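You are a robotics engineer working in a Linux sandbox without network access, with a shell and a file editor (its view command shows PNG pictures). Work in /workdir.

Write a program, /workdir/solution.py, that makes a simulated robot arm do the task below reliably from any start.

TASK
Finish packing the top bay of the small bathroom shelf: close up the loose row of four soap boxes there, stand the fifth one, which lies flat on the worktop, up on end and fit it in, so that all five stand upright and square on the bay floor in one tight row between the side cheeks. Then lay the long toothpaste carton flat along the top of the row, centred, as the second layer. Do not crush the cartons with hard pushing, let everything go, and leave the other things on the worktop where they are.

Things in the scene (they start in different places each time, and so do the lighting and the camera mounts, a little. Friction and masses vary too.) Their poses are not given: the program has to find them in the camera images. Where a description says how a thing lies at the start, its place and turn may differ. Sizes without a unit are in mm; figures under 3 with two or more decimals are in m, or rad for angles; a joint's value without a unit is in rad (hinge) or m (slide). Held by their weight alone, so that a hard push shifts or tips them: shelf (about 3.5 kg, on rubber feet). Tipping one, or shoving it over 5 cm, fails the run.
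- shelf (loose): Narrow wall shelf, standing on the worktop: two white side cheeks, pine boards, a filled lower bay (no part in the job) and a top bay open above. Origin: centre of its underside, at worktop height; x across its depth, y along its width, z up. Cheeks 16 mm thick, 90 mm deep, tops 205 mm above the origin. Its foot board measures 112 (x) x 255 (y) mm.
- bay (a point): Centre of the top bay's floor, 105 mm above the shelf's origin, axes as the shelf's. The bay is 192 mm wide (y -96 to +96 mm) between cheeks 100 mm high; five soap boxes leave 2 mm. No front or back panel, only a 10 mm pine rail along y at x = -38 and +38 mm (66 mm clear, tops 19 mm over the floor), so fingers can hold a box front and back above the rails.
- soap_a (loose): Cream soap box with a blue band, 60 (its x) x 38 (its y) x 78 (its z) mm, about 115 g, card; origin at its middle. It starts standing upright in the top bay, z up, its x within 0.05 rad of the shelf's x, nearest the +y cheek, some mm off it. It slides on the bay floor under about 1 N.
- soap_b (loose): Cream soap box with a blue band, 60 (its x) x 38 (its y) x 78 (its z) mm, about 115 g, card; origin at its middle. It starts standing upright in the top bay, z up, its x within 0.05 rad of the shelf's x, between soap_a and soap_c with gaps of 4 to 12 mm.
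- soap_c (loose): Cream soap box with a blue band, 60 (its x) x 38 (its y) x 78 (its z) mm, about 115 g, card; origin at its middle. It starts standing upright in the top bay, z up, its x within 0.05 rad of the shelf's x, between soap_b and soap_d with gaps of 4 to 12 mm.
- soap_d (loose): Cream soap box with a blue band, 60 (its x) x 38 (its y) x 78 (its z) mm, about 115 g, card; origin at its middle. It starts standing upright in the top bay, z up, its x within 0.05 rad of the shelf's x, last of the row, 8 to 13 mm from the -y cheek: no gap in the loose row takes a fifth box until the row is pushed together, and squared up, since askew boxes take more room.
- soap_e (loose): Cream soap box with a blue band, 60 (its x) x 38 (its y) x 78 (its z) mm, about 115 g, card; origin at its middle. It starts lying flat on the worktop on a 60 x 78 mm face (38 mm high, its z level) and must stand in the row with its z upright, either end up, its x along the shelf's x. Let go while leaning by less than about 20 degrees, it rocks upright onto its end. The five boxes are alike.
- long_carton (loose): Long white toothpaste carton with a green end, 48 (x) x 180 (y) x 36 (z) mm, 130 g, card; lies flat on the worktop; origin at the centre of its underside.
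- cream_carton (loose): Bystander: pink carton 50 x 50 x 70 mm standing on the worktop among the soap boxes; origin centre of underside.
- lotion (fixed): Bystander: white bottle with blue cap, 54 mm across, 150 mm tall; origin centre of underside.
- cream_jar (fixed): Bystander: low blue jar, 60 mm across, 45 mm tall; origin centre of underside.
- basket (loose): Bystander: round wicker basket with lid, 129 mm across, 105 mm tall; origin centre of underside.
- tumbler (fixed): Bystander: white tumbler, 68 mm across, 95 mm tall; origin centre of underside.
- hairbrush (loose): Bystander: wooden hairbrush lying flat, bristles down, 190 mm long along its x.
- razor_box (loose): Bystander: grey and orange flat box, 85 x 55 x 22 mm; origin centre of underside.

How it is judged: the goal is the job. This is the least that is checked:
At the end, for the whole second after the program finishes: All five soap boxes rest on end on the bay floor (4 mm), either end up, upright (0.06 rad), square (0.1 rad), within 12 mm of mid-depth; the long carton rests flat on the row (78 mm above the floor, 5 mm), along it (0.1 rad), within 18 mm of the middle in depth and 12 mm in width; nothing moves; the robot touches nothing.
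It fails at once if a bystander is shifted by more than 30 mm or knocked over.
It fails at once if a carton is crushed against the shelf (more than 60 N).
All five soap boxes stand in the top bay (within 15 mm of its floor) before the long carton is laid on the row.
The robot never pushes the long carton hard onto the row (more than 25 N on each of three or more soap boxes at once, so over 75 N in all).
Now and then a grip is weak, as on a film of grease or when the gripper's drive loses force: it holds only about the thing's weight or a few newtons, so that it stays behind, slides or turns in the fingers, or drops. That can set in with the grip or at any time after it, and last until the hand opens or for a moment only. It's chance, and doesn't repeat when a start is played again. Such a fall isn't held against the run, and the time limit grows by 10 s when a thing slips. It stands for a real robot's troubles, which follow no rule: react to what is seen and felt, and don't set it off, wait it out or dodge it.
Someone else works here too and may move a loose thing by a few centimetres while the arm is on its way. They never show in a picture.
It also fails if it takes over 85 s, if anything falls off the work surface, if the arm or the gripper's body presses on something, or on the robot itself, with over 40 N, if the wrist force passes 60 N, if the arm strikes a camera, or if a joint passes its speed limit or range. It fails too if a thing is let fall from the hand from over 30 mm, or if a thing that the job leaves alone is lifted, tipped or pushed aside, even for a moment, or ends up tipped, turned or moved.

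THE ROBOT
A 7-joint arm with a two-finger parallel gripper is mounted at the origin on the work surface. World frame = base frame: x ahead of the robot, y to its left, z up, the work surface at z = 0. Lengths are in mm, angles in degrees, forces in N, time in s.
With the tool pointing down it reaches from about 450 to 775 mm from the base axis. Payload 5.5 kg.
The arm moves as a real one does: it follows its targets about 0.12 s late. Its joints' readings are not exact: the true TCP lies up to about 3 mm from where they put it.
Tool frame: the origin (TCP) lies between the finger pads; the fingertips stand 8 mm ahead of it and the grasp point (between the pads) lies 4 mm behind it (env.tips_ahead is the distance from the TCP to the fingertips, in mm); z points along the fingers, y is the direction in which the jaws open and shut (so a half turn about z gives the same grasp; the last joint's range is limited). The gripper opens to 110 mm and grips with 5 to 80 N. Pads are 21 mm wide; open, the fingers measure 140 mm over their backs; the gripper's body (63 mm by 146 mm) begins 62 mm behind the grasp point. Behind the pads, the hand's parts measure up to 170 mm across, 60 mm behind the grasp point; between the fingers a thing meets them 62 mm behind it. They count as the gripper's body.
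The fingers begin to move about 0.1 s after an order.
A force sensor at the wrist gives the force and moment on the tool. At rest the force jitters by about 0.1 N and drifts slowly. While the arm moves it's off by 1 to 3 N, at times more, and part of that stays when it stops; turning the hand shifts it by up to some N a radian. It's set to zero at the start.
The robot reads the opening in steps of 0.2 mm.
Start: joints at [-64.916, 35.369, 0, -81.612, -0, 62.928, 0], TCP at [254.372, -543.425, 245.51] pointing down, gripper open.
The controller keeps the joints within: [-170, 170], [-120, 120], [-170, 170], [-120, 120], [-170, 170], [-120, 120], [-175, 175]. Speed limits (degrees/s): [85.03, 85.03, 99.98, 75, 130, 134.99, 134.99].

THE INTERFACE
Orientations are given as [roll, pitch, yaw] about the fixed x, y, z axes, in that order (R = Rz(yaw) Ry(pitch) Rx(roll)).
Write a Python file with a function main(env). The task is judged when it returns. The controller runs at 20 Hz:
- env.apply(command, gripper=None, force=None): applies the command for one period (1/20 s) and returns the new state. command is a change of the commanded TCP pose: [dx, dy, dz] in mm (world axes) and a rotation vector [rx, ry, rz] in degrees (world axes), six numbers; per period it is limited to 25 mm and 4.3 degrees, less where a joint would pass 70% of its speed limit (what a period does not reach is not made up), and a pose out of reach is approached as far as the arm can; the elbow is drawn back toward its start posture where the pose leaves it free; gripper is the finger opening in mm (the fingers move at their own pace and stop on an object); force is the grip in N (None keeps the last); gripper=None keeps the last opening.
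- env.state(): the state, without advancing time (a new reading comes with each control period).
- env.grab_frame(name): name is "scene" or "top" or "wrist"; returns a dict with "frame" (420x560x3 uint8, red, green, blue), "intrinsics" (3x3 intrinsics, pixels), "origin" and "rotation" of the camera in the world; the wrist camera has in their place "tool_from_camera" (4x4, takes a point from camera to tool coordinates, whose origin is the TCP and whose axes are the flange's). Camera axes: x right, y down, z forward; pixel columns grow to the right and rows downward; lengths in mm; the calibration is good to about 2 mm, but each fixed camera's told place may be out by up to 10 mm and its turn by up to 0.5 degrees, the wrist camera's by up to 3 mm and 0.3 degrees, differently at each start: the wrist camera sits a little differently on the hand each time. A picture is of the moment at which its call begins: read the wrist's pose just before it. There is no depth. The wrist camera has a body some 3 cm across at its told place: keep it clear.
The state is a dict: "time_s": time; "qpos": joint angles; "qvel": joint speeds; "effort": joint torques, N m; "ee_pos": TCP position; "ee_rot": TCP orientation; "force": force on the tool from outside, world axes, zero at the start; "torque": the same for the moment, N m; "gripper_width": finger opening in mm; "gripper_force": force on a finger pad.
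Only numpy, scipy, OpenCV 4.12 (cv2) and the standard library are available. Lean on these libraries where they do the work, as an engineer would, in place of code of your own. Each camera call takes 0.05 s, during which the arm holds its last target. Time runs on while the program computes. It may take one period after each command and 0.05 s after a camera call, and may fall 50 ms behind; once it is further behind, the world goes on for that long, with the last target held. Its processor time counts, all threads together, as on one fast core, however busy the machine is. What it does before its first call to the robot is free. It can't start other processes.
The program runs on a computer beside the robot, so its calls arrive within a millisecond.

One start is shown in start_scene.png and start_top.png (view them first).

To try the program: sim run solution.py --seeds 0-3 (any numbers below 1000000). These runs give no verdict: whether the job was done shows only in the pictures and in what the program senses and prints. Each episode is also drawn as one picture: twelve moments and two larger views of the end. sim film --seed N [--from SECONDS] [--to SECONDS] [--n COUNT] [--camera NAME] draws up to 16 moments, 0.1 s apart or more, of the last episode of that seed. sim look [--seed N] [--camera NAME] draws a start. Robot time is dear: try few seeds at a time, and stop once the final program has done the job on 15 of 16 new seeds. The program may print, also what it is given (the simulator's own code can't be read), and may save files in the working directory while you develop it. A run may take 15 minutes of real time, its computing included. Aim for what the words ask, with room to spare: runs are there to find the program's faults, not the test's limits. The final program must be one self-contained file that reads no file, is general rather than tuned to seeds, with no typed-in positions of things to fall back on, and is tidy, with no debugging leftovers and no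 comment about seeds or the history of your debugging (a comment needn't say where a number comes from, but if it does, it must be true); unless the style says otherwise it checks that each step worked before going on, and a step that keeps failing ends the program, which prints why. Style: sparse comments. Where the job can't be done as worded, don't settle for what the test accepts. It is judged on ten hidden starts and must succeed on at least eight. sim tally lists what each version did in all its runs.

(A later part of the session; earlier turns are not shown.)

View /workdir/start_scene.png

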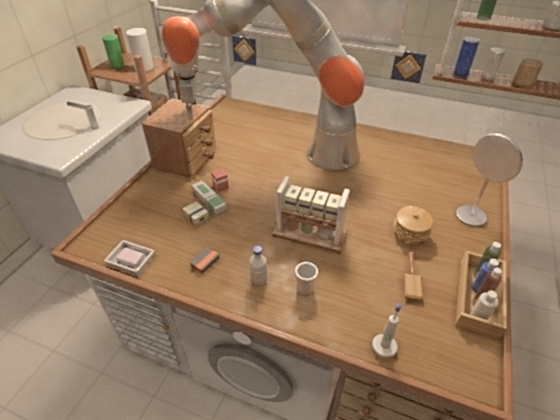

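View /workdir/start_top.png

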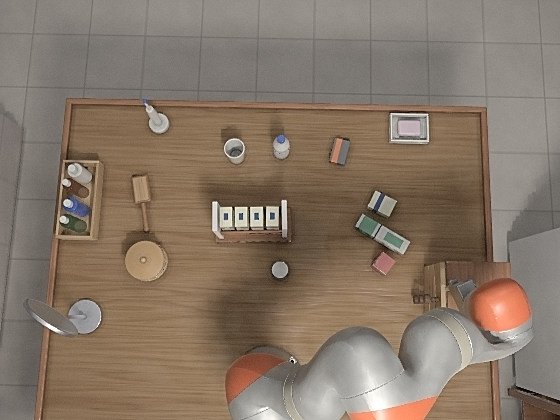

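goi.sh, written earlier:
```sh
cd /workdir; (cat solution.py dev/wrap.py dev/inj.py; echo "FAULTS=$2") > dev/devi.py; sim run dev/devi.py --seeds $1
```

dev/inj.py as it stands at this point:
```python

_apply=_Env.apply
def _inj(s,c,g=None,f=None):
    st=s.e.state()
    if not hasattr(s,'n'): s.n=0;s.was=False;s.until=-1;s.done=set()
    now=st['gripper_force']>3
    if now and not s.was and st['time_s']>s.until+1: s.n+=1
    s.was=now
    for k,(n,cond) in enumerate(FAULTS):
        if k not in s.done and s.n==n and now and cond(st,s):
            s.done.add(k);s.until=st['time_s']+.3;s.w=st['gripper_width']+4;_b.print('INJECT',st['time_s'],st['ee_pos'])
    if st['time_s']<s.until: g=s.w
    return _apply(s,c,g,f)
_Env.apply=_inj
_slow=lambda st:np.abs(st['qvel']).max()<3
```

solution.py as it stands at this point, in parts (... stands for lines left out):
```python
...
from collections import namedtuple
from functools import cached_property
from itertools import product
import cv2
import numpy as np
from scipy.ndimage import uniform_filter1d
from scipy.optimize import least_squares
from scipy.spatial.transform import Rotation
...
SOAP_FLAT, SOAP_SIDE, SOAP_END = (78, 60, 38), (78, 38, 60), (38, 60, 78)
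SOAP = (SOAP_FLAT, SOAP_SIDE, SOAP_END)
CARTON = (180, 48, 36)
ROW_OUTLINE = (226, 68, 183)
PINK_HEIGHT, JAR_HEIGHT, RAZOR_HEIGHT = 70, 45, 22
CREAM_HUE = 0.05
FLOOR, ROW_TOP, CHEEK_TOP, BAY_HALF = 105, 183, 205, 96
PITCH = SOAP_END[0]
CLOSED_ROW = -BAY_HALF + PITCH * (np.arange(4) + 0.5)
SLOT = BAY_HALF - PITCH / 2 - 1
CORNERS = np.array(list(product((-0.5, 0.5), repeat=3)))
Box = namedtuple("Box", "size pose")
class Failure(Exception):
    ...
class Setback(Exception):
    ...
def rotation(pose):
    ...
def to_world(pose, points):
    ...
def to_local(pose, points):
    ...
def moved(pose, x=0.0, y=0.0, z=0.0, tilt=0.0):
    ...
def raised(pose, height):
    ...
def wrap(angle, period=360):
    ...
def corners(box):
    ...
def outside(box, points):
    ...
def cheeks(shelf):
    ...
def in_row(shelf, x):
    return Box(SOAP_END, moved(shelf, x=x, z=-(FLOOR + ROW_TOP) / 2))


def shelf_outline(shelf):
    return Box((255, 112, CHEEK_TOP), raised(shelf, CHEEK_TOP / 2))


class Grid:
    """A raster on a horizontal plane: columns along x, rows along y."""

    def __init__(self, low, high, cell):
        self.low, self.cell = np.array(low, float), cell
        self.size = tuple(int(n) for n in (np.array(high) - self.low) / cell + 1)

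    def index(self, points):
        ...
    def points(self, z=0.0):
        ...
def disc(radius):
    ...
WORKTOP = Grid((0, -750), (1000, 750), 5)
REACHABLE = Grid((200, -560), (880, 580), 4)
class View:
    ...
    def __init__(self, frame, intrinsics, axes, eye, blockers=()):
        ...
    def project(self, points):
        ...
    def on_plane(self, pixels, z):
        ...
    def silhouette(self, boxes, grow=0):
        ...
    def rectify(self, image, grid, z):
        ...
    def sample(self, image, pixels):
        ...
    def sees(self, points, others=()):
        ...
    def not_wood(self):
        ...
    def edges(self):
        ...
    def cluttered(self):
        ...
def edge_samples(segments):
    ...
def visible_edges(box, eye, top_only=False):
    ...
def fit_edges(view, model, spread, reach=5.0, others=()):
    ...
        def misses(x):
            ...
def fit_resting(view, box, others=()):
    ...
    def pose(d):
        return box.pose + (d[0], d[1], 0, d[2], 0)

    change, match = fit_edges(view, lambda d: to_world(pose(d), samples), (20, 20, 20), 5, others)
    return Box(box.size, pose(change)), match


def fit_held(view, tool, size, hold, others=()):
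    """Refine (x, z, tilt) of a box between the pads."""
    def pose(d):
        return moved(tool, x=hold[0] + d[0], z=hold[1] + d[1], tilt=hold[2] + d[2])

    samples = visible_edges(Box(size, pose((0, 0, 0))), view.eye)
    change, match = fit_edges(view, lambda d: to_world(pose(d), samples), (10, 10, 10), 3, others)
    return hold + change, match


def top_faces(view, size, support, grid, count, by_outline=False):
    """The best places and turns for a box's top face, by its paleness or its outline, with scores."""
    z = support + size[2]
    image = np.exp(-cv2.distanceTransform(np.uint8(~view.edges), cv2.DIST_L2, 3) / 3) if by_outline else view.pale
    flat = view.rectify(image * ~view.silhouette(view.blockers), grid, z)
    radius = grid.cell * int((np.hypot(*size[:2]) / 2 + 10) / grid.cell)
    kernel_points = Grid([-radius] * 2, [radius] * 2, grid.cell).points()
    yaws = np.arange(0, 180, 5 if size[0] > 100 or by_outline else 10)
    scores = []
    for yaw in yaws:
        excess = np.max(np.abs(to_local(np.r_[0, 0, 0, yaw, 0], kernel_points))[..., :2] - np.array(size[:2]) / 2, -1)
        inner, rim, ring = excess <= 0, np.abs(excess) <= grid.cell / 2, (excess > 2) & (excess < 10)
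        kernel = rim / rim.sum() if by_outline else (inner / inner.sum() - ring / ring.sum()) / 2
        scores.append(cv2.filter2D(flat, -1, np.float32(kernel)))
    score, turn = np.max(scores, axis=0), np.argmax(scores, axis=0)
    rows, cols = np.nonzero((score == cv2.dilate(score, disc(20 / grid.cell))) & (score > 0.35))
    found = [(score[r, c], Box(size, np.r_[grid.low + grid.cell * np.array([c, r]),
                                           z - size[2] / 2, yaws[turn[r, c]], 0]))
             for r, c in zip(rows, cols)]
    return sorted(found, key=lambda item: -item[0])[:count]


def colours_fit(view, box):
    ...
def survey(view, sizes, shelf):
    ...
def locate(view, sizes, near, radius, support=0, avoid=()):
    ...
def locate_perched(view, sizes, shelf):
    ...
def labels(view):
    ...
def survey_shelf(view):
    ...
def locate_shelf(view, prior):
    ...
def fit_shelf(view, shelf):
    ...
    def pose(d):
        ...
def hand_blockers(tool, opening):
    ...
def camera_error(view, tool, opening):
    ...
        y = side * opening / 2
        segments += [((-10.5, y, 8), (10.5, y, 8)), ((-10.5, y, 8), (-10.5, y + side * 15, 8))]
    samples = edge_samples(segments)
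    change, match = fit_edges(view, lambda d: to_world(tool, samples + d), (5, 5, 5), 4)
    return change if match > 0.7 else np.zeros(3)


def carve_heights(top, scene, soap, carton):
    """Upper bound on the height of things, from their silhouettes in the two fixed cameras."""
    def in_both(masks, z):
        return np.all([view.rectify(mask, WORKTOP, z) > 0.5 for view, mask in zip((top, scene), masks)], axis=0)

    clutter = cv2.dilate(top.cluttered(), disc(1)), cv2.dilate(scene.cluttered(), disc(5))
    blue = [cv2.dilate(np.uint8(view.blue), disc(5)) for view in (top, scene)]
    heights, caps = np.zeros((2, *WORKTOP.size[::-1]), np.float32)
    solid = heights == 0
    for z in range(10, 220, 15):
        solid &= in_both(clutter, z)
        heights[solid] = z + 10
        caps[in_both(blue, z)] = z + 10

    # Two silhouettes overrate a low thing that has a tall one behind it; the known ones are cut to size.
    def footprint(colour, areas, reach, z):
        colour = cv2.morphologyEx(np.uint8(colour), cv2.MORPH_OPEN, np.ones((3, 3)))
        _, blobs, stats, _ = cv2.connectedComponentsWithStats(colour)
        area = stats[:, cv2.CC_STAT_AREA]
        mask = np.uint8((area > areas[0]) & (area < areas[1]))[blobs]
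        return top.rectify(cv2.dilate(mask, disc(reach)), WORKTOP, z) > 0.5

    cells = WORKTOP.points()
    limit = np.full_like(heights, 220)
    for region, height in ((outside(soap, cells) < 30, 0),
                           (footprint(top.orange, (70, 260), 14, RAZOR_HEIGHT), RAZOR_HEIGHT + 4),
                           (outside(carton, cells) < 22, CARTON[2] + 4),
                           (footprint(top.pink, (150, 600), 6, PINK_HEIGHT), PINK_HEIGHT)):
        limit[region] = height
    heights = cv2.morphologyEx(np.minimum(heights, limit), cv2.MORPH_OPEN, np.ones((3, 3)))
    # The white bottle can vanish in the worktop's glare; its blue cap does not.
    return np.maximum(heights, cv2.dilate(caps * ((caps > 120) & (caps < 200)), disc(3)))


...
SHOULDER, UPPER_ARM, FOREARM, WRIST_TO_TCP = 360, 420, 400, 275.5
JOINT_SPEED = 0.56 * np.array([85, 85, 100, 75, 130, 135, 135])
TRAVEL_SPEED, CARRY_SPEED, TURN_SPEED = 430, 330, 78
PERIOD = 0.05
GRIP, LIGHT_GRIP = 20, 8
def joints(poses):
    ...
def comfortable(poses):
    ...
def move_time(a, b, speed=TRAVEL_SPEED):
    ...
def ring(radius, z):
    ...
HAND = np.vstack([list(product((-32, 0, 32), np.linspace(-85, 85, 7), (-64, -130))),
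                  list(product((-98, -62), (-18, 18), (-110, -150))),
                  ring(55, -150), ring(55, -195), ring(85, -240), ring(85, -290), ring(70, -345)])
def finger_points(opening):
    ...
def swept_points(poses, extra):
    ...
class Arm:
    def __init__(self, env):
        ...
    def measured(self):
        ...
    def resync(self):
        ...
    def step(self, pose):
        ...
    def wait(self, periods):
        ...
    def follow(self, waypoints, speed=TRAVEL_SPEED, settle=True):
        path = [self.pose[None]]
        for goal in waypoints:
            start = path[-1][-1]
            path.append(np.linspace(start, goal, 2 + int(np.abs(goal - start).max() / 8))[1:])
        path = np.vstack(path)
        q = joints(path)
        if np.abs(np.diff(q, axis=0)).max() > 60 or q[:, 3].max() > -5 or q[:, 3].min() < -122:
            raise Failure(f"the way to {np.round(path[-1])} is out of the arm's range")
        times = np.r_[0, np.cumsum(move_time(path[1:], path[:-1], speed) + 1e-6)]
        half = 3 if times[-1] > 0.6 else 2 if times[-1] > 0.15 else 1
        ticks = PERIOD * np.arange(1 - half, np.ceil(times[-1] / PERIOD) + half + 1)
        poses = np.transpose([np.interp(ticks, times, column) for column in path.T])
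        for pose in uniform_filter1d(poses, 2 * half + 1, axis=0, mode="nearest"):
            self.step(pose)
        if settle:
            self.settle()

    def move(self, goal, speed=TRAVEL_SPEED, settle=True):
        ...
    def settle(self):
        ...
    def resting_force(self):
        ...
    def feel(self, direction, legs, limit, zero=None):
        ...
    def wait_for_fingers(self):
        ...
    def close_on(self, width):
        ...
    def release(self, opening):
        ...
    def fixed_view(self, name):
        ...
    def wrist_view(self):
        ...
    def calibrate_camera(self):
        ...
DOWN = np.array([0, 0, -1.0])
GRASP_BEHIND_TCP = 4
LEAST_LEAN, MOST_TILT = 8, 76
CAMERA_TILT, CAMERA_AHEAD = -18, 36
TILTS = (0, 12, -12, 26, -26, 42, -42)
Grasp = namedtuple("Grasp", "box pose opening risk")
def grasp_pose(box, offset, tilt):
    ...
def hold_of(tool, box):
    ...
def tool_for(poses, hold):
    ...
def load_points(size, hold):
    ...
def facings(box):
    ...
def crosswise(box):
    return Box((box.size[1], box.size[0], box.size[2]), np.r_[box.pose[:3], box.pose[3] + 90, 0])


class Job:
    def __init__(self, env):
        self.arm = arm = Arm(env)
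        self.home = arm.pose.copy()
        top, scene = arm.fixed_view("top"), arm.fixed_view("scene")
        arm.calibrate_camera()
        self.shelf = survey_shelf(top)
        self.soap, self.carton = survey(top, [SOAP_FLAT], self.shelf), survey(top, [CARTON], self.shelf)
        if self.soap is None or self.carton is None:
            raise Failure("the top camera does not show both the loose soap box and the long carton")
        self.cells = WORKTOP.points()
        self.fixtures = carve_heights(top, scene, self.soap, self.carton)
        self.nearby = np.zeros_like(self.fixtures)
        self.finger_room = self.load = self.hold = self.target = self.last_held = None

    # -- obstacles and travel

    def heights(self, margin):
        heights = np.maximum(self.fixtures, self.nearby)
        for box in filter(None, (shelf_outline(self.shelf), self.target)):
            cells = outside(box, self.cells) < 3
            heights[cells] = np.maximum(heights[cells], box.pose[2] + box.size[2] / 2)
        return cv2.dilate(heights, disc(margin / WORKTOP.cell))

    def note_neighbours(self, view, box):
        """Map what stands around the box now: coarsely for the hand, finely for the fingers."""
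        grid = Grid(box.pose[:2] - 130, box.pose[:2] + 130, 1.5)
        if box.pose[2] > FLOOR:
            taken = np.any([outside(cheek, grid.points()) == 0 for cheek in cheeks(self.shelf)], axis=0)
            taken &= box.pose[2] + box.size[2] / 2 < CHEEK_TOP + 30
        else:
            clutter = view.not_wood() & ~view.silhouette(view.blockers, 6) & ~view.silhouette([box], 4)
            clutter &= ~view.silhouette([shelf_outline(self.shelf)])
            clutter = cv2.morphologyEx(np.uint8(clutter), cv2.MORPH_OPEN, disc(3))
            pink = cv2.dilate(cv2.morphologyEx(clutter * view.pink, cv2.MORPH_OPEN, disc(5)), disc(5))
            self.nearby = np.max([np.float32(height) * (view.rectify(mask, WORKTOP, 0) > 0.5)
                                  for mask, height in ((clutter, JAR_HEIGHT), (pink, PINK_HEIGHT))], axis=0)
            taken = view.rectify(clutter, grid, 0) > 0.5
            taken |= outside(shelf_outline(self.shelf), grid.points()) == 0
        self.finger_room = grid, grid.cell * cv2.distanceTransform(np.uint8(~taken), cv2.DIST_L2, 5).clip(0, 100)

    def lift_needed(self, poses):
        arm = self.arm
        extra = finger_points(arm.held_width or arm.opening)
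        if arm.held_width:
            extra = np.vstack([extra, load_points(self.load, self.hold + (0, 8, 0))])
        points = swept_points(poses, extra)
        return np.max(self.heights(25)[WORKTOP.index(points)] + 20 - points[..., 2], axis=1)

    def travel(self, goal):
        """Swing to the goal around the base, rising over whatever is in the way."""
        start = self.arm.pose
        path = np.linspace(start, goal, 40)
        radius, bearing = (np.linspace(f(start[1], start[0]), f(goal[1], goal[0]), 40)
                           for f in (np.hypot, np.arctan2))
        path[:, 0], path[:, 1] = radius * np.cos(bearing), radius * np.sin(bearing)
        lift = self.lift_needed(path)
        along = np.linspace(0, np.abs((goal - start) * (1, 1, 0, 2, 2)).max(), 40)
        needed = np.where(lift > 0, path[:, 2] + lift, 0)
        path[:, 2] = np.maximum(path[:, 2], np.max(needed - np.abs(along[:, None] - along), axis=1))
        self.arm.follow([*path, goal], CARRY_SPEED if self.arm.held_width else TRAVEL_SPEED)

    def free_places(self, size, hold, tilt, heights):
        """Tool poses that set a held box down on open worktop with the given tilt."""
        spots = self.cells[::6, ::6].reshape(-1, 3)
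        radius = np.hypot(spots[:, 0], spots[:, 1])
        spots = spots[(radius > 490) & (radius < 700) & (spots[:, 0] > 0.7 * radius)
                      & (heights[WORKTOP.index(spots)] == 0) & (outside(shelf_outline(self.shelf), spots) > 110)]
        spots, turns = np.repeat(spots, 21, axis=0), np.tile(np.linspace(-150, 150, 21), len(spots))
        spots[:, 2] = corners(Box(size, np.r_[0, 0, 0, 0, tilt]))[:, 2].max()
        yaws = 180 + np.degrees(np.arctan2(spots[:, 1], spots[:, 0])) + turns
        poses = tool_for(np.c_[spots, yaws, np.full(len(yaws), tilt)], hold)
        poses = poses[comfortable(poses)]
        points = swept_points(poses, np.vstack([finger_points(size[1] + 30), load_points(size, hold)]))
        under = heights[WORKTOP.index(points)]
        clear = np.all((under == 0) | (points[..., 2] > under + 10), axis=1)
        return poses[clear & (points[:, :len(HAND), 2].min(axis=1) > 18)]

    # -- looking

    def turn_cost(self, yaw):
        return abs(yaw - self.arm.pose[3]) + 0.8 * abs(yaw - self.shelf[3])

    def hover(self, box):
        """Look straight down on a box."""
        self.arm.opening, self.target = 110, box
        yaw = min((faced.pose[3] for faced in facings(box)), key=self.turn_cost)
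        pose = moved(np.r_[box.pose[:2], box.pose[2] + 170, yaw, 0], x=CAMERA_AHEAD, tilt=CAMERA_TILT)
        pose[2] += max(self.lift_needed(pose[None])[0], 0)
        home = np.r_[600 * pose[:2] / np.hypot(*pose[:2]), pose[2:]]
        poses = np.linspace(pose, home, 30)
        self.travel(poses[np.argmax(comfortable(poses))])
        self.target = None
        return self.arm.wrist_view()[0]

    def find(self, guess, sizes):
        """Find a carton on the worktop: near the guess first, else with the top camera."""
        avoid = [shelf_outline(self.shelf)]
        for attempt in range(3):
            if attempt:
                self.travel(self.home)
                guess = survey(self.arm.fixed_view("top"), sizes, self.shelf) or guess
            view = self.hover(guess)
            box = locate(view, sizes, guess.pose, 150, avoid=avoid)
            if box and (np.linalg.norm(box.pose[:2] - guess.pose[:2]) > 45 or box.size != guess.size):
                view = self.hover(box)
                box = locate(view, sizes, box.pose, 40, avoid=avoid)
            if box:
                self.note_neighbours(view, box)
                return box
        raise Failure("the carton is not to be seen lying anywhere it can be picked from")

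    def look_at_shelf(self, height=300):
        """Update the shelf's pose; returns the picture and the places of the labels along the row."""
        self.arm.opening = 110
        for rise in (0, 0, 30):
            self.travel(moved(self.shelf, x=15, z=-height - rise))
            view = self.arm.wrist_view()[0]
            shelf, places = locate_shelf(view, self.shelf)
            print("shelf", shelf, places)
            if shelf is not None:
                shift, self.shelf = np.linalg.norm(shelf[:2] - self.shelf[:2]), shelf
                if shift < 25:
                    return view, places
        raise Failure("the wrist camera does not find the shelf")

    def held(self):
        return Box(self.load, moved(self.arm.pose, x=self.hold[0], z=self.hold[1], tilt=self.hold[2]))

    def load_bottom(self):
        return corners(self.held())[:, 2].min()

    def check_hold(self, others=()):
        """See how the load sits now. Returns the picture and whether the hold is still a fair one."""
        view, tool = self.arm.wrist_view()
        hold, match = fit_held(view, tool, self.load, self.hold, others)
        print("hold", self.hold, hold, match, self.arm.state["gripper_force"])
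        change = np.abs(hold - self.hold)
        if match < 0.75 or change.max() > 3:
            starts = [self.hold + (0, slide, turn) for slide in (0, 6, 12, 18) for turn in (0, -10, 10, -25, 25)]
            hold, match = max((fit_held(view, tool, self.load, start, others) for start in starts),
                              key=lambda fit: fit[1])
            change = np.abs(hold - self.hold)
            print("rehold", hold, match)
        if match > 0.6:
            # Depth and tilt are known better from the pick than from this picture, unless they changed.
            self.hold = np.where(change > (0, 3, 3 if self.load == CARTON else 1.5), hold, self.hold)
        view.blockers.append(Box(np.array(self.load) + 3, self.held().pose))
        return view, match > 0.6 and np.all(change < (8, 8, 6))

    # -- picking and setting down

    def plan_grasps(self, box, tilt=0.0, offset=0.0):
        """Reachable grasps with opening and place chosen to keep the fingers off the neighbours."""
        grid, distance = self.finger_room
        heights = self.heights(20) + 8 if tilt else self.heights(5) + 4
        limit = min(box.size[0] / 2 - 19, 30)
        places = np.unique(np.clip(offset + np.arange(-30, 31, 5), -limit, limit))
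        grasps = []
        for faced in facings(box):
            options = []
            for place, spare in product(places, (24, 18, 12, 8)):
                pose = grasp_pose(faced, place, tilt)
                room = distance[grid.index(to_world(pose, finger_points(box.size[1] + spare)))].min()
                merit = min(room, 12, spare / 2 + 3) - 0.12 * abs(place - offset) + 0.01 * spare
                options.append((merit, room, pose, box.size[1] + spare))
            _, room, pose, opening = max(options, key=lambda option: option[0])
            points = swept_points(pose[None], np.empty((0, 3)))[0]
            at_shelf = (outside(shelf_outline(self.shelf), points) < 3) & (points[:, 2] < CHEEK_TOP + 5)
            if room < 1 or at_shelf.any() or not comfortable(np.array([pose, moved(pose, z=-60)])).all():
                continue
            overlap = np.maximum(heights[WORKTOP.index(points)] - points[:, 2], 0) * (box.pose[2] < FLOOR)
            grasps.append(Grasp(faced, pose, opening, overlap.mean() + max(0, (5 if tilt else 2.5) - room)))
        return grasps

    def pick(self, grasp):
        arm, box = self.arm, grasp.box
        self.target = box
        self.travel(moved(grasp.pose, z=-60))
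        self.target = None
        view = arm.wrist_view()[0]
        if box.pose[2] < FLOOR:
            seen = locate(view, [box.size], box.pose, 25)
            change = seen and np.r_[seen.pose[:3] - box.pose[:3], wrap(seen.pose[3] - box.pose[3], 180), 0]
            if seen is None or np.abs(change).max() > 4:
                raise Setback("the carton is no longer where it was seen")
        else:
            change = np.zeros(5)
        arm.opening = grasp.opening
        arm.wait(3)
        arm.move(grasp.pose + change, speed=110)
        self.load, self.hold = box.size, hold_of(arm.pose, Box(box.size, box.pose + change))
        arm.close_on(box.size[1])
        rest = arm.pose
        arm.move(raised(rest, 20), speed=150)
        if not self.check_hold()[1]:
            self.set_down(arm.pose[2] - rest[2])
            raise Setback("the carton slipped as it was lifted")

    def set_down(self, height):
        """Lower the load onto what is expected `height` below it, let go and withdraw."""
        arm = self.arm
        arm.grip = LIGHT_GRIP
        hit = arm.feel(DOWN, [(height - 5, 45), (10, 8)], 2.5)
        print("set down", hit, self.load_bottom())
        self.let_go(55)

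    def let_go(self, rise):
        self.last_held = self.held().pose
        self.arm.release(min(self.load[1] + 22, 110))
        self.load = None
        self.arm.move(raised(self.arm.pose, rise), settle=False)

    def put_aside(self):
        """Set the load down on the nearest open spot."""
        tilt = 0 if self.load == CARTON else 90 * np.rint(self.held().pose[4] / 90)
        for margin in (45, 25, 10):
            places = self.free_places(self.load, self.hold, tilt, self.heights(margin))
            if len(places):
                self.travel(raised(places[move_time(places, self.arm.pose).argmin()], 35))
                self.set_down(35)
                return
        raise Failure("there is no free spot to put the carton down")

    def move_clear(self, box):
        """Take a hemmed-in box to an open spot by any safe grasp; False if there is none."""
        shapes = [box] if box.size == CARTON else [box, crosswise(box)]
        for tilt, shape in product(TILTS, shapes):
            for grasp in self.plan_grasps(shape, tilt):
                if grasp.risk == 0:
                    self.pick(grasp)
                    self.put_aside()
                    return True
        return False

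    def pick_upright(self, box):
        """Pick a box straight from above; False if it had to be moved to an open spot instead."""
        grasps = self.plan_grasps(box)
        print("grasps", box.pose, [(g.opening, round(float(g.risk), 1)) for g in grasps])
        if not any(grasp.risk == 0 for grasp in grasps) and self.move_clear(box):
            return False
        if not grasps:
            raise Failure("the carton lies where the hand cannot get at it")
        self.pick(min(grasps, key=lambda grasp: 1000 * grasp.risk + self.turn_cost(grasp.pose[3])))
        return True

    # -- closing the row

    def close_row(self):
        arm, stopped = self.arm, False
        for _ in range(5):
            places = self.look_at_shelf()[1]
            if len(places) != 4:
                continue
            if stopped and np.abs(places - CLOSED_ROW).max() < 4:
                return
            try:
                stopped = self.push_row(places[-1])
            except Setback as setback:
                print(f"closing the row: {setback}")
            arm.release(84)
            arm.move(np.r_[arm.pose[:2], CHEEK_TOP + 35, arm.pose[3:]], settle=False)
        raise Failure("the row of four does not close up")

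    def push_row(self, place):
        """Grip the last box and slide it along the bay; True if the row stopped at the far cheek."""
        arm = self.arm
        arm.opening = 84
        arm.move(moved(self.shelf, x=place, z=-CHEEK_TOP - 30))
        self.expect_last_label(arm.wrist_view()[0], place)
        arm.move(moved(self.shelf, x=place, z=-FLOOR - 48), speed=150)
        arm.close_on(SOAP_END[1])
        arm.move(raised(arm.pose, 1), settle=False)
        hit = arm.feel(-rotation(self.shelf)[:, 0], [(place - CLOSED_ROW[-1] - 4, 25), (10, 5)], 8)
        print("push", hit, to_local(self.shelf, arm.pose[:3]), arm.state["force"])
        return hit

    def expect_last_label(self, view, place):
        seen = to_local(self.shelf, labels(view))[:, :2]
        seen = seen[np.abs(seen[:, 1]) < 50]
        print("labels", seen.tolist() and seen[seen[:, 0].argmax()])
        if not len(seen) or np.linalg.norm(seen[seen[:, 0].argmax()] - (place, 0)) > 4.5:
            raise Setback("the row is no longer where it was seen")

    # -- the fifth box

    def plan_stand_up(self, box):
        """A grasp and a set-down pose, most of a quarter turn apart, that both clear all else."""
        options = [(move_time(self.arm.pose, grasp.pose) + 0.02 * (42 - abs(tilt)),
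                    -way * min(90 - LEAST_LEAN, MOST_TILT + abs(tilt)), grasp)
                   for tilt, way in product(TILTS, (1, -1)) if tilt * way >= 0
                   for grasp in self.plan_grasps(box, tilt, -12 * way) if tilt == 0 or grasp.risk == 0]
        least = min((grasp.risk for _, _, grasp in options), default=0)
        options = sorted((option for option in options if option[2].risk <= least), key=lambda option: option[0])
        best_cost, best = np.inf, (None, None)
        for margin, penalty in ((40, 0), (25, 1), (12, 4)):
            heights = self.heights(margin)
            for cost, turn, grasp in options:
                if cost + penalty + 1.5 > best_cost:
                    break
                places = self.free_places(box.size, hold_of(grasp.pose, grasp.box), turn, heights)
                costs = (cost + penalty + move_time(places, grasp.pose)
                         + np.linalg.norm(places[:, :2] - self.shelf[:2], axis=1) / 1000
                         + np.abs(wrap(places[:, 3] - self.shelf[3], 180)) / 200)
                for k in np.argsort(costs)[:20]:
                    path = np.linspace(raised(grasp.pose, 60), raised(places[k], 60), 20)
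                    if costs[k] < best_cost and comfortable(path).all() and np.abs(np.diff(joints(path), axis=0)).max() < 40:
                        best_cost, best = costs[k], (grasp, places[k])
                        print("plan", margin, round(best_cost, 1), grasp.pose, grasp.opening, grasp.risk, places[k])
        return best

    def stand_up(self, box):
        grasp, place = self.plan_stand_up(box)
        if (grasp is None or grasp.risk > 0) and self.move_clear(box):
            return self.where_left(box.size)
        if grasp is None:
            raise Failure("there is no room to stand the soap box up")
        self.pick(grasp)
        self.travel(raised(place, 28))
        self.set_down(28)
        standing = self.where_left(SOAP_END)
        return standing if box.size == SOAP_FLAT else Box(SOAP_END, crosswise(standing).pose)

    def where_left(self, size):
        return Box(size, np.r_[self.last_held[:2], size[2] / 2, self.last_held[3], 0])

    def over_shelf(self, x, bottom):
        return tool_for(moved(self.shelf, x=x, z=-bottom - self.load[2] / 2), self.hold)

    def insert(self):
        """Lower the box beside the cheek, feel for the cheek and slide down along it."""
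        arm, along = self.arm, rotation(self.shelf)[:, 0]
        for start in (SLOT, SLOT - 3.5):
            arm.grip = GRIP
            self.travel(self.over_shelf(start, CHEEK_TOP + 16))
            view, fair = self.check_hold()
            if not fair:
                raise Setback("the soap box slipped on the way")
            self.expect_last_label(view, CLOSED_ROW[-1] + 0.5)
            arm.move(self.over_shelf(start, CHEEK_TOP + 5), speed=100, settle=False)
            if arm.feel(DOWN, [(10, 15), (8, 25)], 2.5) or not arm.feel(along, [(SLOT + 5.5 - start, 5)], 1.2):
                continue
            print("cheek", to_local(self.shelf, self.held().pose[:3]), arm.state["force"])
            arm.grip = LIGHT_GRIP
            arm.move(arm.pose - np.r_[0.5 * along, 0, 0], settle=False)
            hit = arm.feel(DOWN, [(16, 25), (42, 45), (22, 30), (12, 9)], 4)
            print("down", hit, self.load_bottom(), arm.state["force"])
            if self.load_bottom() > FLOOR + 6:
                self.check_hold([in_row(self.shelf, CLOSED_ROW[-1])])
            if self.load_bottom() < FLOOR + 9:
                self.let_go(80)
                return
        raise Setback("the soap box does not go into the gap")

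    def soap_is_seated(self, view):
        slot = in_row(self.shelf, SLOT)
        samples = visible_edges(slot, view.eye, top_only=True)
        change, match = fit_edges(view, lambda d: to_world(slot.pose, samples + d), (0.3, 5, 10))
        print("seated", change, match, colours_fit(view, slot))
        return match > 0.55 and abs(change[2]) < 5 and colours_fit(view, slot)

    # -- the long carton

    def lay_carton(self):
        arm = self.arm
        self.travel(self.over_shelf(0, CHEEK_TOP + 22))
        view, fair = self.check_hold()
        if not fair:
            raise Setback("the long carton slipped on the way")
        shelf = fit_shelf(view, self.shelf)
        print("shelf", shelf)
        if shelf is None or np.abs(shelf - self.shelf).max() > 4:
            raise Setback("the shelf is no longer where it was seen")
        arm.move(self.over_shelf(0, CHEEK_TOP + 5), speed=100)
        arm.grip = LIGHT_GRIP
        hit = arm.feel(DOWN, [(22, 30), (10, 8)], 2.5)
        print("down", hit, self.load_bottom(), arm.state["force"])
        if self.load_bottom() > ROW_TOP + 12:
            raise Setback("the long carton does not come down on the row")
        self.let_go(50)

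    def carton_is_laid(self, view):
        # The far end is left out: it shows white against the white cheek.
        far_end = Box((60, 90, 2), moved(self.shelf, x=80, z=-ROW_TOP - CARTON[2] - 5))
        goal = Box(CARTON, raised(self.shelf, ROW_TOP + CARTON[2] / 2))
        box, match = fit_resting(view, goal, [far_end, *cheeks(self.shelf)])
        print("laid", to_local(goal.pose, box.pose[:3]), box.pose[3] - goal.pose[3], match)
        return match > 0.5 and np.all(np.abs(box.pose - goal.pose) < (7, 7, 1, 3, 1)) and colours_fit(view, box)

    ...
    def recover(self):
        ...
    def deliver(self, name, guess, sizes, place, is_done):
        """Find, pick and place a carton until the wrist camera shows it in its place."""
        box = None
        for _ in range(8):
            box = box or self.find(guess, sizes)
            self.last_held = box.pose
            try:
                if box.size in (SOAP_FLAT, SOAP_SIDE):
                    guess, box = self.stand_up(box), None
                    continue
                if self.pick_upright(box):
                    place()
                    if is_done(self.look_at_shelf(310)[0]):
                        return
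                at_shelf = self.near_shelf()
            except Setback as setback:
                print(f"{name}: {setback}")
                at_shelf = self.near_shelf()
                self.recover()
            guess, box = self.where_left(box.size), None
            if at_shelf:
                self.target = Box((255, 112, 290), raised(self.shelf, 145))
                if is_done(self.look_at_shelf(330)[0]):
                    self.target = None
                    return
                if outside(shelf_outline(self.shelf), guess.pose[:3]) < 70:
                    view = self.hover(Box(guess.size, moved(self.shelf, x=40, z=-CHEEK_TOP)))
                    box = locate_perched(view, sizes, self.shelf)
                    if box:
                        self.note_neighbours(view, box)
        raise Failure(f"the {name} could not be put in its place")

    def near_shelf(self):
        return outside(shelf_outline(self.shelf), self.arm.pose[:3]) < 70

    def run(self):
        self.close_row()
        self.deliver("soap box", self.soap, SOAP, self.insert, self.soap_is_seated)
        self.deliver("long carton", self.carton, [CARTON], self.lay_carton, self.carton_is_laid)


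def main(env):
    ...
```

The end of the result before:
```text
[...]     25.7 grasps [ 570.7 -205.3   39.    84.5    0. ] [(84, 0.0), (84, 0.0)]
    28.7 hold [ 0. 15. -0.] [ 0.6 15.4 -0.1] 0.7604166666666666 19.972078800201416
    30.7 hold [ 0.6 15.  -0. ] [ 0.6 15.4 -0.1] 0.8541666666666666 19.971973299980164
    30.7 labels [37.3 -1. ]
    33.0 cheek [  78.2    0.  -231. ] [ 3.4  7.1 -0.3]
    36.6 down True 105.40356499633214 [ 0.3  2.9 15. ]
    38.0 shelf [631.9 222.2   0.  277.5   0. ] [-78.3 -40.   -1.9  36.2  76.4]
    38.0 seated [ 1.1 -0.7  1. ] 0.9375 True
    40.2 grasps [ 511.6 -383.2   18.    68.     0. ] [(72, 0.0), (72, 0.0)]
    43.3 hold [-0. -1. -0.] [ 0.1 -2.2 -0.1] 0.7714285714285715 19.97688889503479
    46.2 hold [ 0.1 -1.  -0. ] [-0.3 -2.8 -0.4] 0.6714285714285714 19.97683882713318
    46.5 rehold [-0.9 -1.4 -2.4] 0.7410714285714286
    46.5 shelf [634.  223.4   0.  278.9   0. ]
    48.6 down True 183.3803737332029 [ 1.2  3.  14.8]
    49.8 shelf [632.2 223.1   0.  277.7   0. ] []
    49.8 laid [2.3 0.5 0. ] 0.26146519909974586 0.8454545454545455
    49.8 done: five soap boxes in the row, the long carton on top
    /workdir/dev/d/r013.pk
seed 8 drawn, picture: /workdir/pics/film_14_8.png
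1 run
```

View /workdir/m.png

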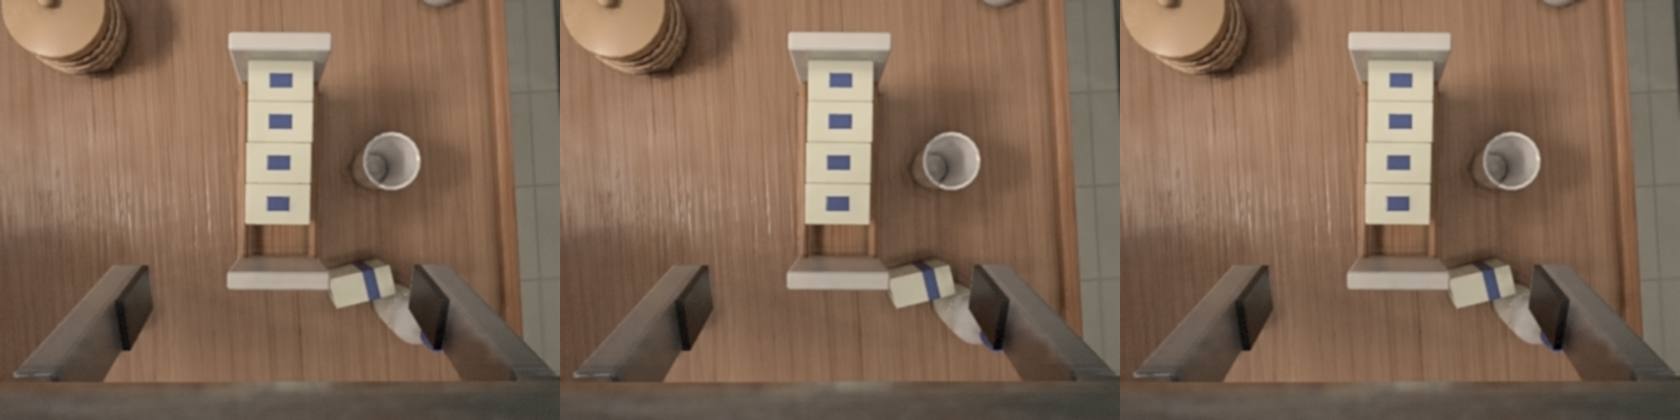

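```bash
cd /workdir; python3 - <<'E'
s=open('solution.py').read()
def rep(a,b):
    global s
    assert s.count(a)>=1,a
    s=s.replace(a,b)
def between(a,b,new):
    global s
    i=s.index(a);j=s.index(b,i);s=s[:i]+new+s[j:]
rep('''class Grid:''','''def shelf_parts(shelf):
    """The foot board and the upright part."""
    return [Box((255, 112, 24), raised(shelf, 12)), Box((224, 90, CHEEK_TOP), raised(shelf, CHEEK_TOP / 2))]


class Grid:''')
rep("filter(None, (shelf_outline(self.shelf), self.target))","filter(None, (*shelf_parts(self.shelf), self.target))")
rep("(outside(shelf_outline(self.shelf), points) < 3) & (points[:, 2] < CHEEK_TOP + 5)","(outside(shelf_parts(self.shelf)[1], points) < 6) & (points[:, 2] < CHEEK_TOP + 5)")
rep("def carve_heights(top, scene, soap, carton)","def carve_heights(top, scene, shelf, soap, carton)")
rep("carve_heights(top, scene, self.soap","carve_heights(top, scene, self.shelf, self.soap")
rep('''    for region, height in ((outside(soap, cells) < 30, 0),
''','''    for region, height in ((outside(soap, cells) < 30, 0),
                           (outside(shelf_outline(shelf), cells) < 10, 24),
''')
rep("    return np.maximum(heights, cv2.dilate(caps * ((caps > 120) & (caps < 200)), disc(3)))",
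"    caps *= (caps > 120) & (caps < 200) & (outside(shelf_outline(shelf), cells) > 0)\n    return np.maximum(heights, cv2.dilate(caps, disc(3)))")
between("def fit_held","def top_faces",'''def fit_held(view, tool, size, hold, others=()):
    """Refine (x, z, tilt) of a box between the pads; y and yaw are left only a little play."""
    def pose(d):
        return moved(tool, x=hold[0] + d[0], y=d[3], z=hold[1] + d[1], tilt=hold[2] + d[2]) + (0, 0, 0, d[4], 0)

    samples = visible_edges(Box(size, pose(np.zeros(5))), view.eye)
    change, match = fit_edges(view, lambda d: to_world(pose(d), samples), (10, 10, 10, 0.5, 0.3), 3, others)
    return hold + change[:3], match


''')
rep('''        for pose in uniform_filter1d(poses, 2 * half + 1, axis=0, mode="nearest"):
            self.step(pose)
''','''        force_limit = np.linalg.norm(self.state["force"]) + 20
        for pose in uniform_filter1d(poses, 2 * half + 1, axis=0, mode="nearest"):
            self.step(pose)
            if np.linalg.norm(self.state["force"]) > force_limit:
                self.step(raised(self.measured()[0], 3))
                raise Setback("the hand bumped into something")
''')
rep("if shelf is None or np.abs(shelf - self.shelf).max() > 4:","if shelf is None or np.abs(cheeks(shelf)[0].pose - cheeks(self.shelf)[0].pose).max() > 4:")
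rep('''            if stopped and np.abs(places - CLOSED_ROW).max() < 4:
                return''','''            if stopped and np.abs(places - CLOSED_ROW).max() < 4:
                self.row_closed = True
                return''')
rep("        self.finger_room = self.load =","        self.row_closed = False\n        self.finger_room = self.load =")
rep('''        raise Setback("the soap box does not go into the gap")''','''            self.row_closed = False
        raise Setback("the soap box does not go into the gap")''')
rep('''                self.let_go(80)
''','''                self.row_closed = True
                self.let_go(80)
''')
between("    def soap_is_seated","    # -- the long",'''    def soap_is_seated(self, height):
        view, places = self.look_at_shelf(height)
        slot = in_row(self.shelf, SLOT + 0.5)
        samples = visible_edges(slot, view.eye, top_only=True)
        change, match = fit_edges(view, lambda d: to_world(slot.pose, samples + d), (0.3, 5, 10))
        print("seated", change, match, colours_fit(view, slot))
        seated = match > 0.65 and abs(change[2]) < 7 and colours_fit(view, slot)
        if seated:
            self.row_closed = True
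        elif len(places) == 4 and np.abs(places - CLOSED_ROW).max() > 4:
            self.row_closed = False
        return seated

''')
rep('''                self.row_closed = True
                self.let_go(80)
''','''                self.let_go(80)
''')
rep("    def carton_is_laid(self, view):\n","    def carton_is_laid(self, height):\n        view = self.look_at_shelf(height)[0]\n")
rep("is_done(self.look_at_shelf(310)[0])","is_done(310)");rep("is_done(self.look_at_shelf(330)[0])","is_done(330)")
rep('''            box = box or self.find(guess, sizes)
''','''            if box is None:
                if not self.row_closed:
                    self.close_row()
                box = self.find(guess, sizes)
''')
rep('''    def run(self):
        self.close_row()
''','''    def run(self):
''')
open('solution.py','w').write(s)
s=open('dev/inj.py').read().replace("s.n==n and now","abs(st['gripper_width']-n)<2 and now");open('dev/inj.py','w').write(s)
E
bash dev/goi.sh 2 "[(60,lambda st,s:st['ee_pos'][2]>262 and st['ee_pos'][1]>150 and np.abs(st['qvel']).max()<12),(48,lambda st,s:st['ee_pos'][1]>150)]";bash dev/goi.sh 3 "[(60,lambda st,s:st['ee_pos'][2]>262 and st['ee_pos'][1]>80),(48,lambda st,s:st['ee_pos'][1]>175)]"
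```

```text
seed 2: ran (74.06 s, 6.76 s of it while the program computed)
  peaks (forces smoothed over 0.04 s; joint_speed as a share of its limit): {'wrist_N': 11.65, 'joint_speed': 0.64}; upsets: ['soap_e was moved 19 mm at 10.4 s']
  printed:
    3.0 shelf [533.9 229.    0.  257.9   0. ] [-72.2 -25.7  20.4  66.5]
    3.8 labels [66.8 -1.3]
    7.7 push True [  37.6    0.  -154. ] [ -3.8 -10.    4. ]
    9.2 shelf [534.  229.3   0.  257.7   0. ] [-75.8 -37.6   0.5  38.7]
    11.2 plan 40 2.6 [ 460.8 -232.    19.4  262.6  -26. ] 84 0.0 [ 539.6 -211.    51.5  248.7   56. ]
    14.2 hold [-9.   4.9 26. ] [-8.7  5.8 26.3] 0.8 19.997234344482422
    17.7 set down True 0.11013869070368543
    20.0 grasps [ 542.7 -205.1   39.    68.3    0. ] [(84, 0.0), (84, 0.0)]
    23.9 hold [ 0. 15. -0.] [ 1.  15.3 -0.7] 0.9896907216494846 19.978525936603546
    INJECT 25.55 [520.3 150.5 278.7]
    25.8 hold [ 1. 15. -0.] [0.6 7.4 0.2] 0.6666666666666666 0.0
    26.0 rehold [ 0.7 26.2 -1.4] 0.8661417322834646
    26.0 soap box: the soap box slipped on the way
    26.2 putting it aside: the carton left the fingers
    27.5 shelf None []
    27.8 shelf [534.2 228.7   0.  257.9   0. ] [-76.6 -38.3  -0.2  37.8]
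    27.8 seated [-10.1  -1.9 -39.8] 0.640625 False
    29.4 perched Box(size=(38, 60, 78), pose=array([519. , 145.9, 199.2,  77.7, -19.2])) 0.921875
    29.4 grasps [519.  145.9 199.2  77.7 -19.2] [(84, 0.0), (84, 0.0)]
    32.5 hold [-0. 15. -0.] [-12.5  24.2 -22.2] 0.46551724137931033 19.96648281812668
    32.8 rehold [ 6.9 19.8 24.6] 0.8278688524590164
    34.1 set down True 155.56524419062268
    34.7 soap box: the carton slipped as it was lifted
    35.6 shelf [534.3 228.7   0.  257.9   0. ] [-76.7 -38.3  -0.2  38. ]
    35.6 seated [ -9.7  -2.4 -39.3] 0.640625 False
    37.1 perched Box(size=(38, 60, 78), pose=array([519.8, 147.2, 199.3,  77.5, -17. ])) 0.9375
    37.1 grasps [519.8 147.2 199.3  77.5 -17. ] [(84, 0.0), (84, 0.0)]
    40.2 hold [-0. 15. -0.] [ -8.6  17.9 -12.6] 0.4358974358974359 19.980558156967163
    40.5 rehold [ 7.5 20.9 24.6] 0.8278688524590164
    41.8 set down True 154.01246924868198
    42.4 soap box: the carton slipped as it was lifted
    43.3 shelf [534.3 228.8   0.  257.9   0. ] [-76.6 -38.2  -0.2  37.9]
    43.3 seated [-0.   0.8 -0.3] 0.125 False
    44.8 perched Box(size=(38, 60, 78), pose=array([520.5, 148.1, 199.1,  77.8, -15.2])) 0.921875
    44.8 grasps [520.5 148.1 199.1  77.8 -15.2] [(84, 0.0), (84, 0.0)]
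    47.9 hold [-0. 15. -0.] [-11.1  22.1 -18.6] 0.4956521739130435 19.989120662212372
    48.2 rehold [ 7.7 21.3 24.6] 0.8360655737704918
    49.5 set down True 152.86512987543355
    50.1 soap box: the carton slipped as it was lifted
    50.9 shelf [534.4 228.8   0.  258.    0. ] [-76.6 -38.3  -0.2  38. ]
    50.9 seated [-0.   0.8  3.4] 0.140625 False
    52.5 perched Box(size=(38, 60, 78), pose=array([521.2, 148.6, 200.6,  77.7, -14.3])) 0.90625
    52.5 grasps [521.2 148.6 200.6  77.7 -14.3] [(84, 0.0), (84, 0.0)]
    55.6 hold [ 0. 15.  0.] [ -7.2  22.2 -12.9] 0.5213675213675214 19.994419813156128
    55.9 rehold [ 3.3 27.3 16.2] 0.88
    56.7 set down True 150.1019761952798
    57.3 soap box: the carton slipped as it was lifted
    58.1 shelf None []
    58.3 shelf [534.4 228.7   0.  257.9   0. ] [-76.6 -38.4  -0.1  38.2]
    58.3 seated [-0.   0.2  3.5] 0.15625 False
    59.9 perched None 0.72
    72.7 stopped: the carton is not to be seen lying anywhere it can be picked from
    /workdir/dev/d/r014.pk
seed 2 drawn, picture: /workdir/pics/film_15_2.png
1 run
seed 3: ran (60.71 s, 2.36 s of it while the program computed)
  peaks (forces smoothed over 0.04 s; joint_speed as a share of its limit): {'wrist_N': 13.45, 'joint_speed': 0.65}; upsets: ['soap_e was moved 25 mm at 1.0 s']
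  printed:
    3.0 shelf [632.  185.9   0.  272.3   0. ] [-70.9 -23.5  20.8  66.7]
    3.7 labels [66.7  0.8]
    7.5 push True [  37.9    0.  -154. ] [ -0.6 -11.3  -0.7]
    9.0 shelf [631.9 185.9   0.  272.3   0. ] [-76.5 -38.3  -0.1  38.1]
    11.1 plan 40 2.4 [ 505.8 -332.7   20.   214.7   42. ] 84 0.0 [570.  -59.7  50.6 264.  -40. ]
    14.9 hold [  6.2   7.  -42. ] [  6.9   7.7 -41.9] 0.9285714285714286 19.97656613588333
    18.6 set down True 0.21367351359629794
    20.1 grasps [569.8 -65.3  39.   83.4   0. ] [(84, 0.0), (84, 0.0)]
    23.9 hold [ 0. 15. -0.] [ 0.4 15.7  0.3] 0.9375 19.982618987560272
    INJECT 25.1583 [628.1  81.5 285.8]
    25.5 hold [ 0.4 15.  -0. ] [ 4.  14.7  5.4] 0.5175438596491229 0.0
    25.8 rehold [ 5.9 14.8  2.2] 0.5267857142857143
    25.8 soap box: the soap box slipped on the way
    26.0 putting it aside: the carton left the fingers
    27.3 shelf [631.7 185.5   0.  272.1   0. ] []
    27.3 seated [ 0.  -4.9  0.6] 0.328125 True
    28.9 perched Box(size=(78, 60, 38), pose=array([639.6, 151.6, 204.1,  97.1,  -1.6])) 1.0
    29.0 plan 40 2.1 [640.8 142.4 205.4 277.1 -40.4] 84 0.0 [ 539.8 -180.2   50.6  236.6   40. ]
    32.0 hold [-6.2  7.  42. ] [-5.8  8.1 41. ] 0.8653846153846154 19.99801754951477
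    35.3 set down True 0.896540123798637
    37.4 grasps [ 543.6 -175.4   39.    56.7    0. ] [(84, 0.0), (84, 0.0)]
    40.6 hold [-0. 15.  0.] [ 0.4 16.4  0.1] 0.9895833333333334 19.983159005641937
    42.4 hold [ 0.4 15.   0. ] [ 0.4 16.5  0.1] 0.9791666666666666 19.983377158641815
    42.4 labels [38.2 -0.3]
    44.7 cheek [  78.1   -0.  -231. ] [-1.6  2.  -0.9]
    48.2 down True 105.79436705692825 [-5.1 -1.4 14.5]
    49.7 shelf [631.8 185.8   0.  272.2   0. ] [-76.5 -38.4  -0.3  38.4  77.7]
    49.7 seated [1.9 0.9 1. ] 0.96875 True
    51.8 grasps [ 337.9 -291.6   18.    99.     0. ] [(72, 0.0), (72, 0.0)]
    55.1 hold [ 0. -1. -0.] [-0.4 -1.2 -0.8] 0.9305555555555556 19.988388419151306
    INJECT 57.5417 [631.2 177.6 246.1]
    57.8 hold [-0.4 -1.  -0. ] [ 1.7 -6.9  3.3] 0.43023255813953487 0.0
    58.1 rehold [-1.8 19.3 16.5] 0.6078431372549019
    58.1 long carton: the long carton slipped on the way
    58.3 putting it aside: the carton left the fingers
    59.4 shelf [631.8 185.3   0.  272.1   0. ] []
    59.4 laid [-0.8 -2.1  0. ] 0.2158738259497568 0.9910714285714286
    59.4 done: five soap boxes in the row, the long carton on top
    /workdir/dev/d/r015.pk
seed 3 drawn, picture: /workdir/pics/film_16_3.png
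1 run
```

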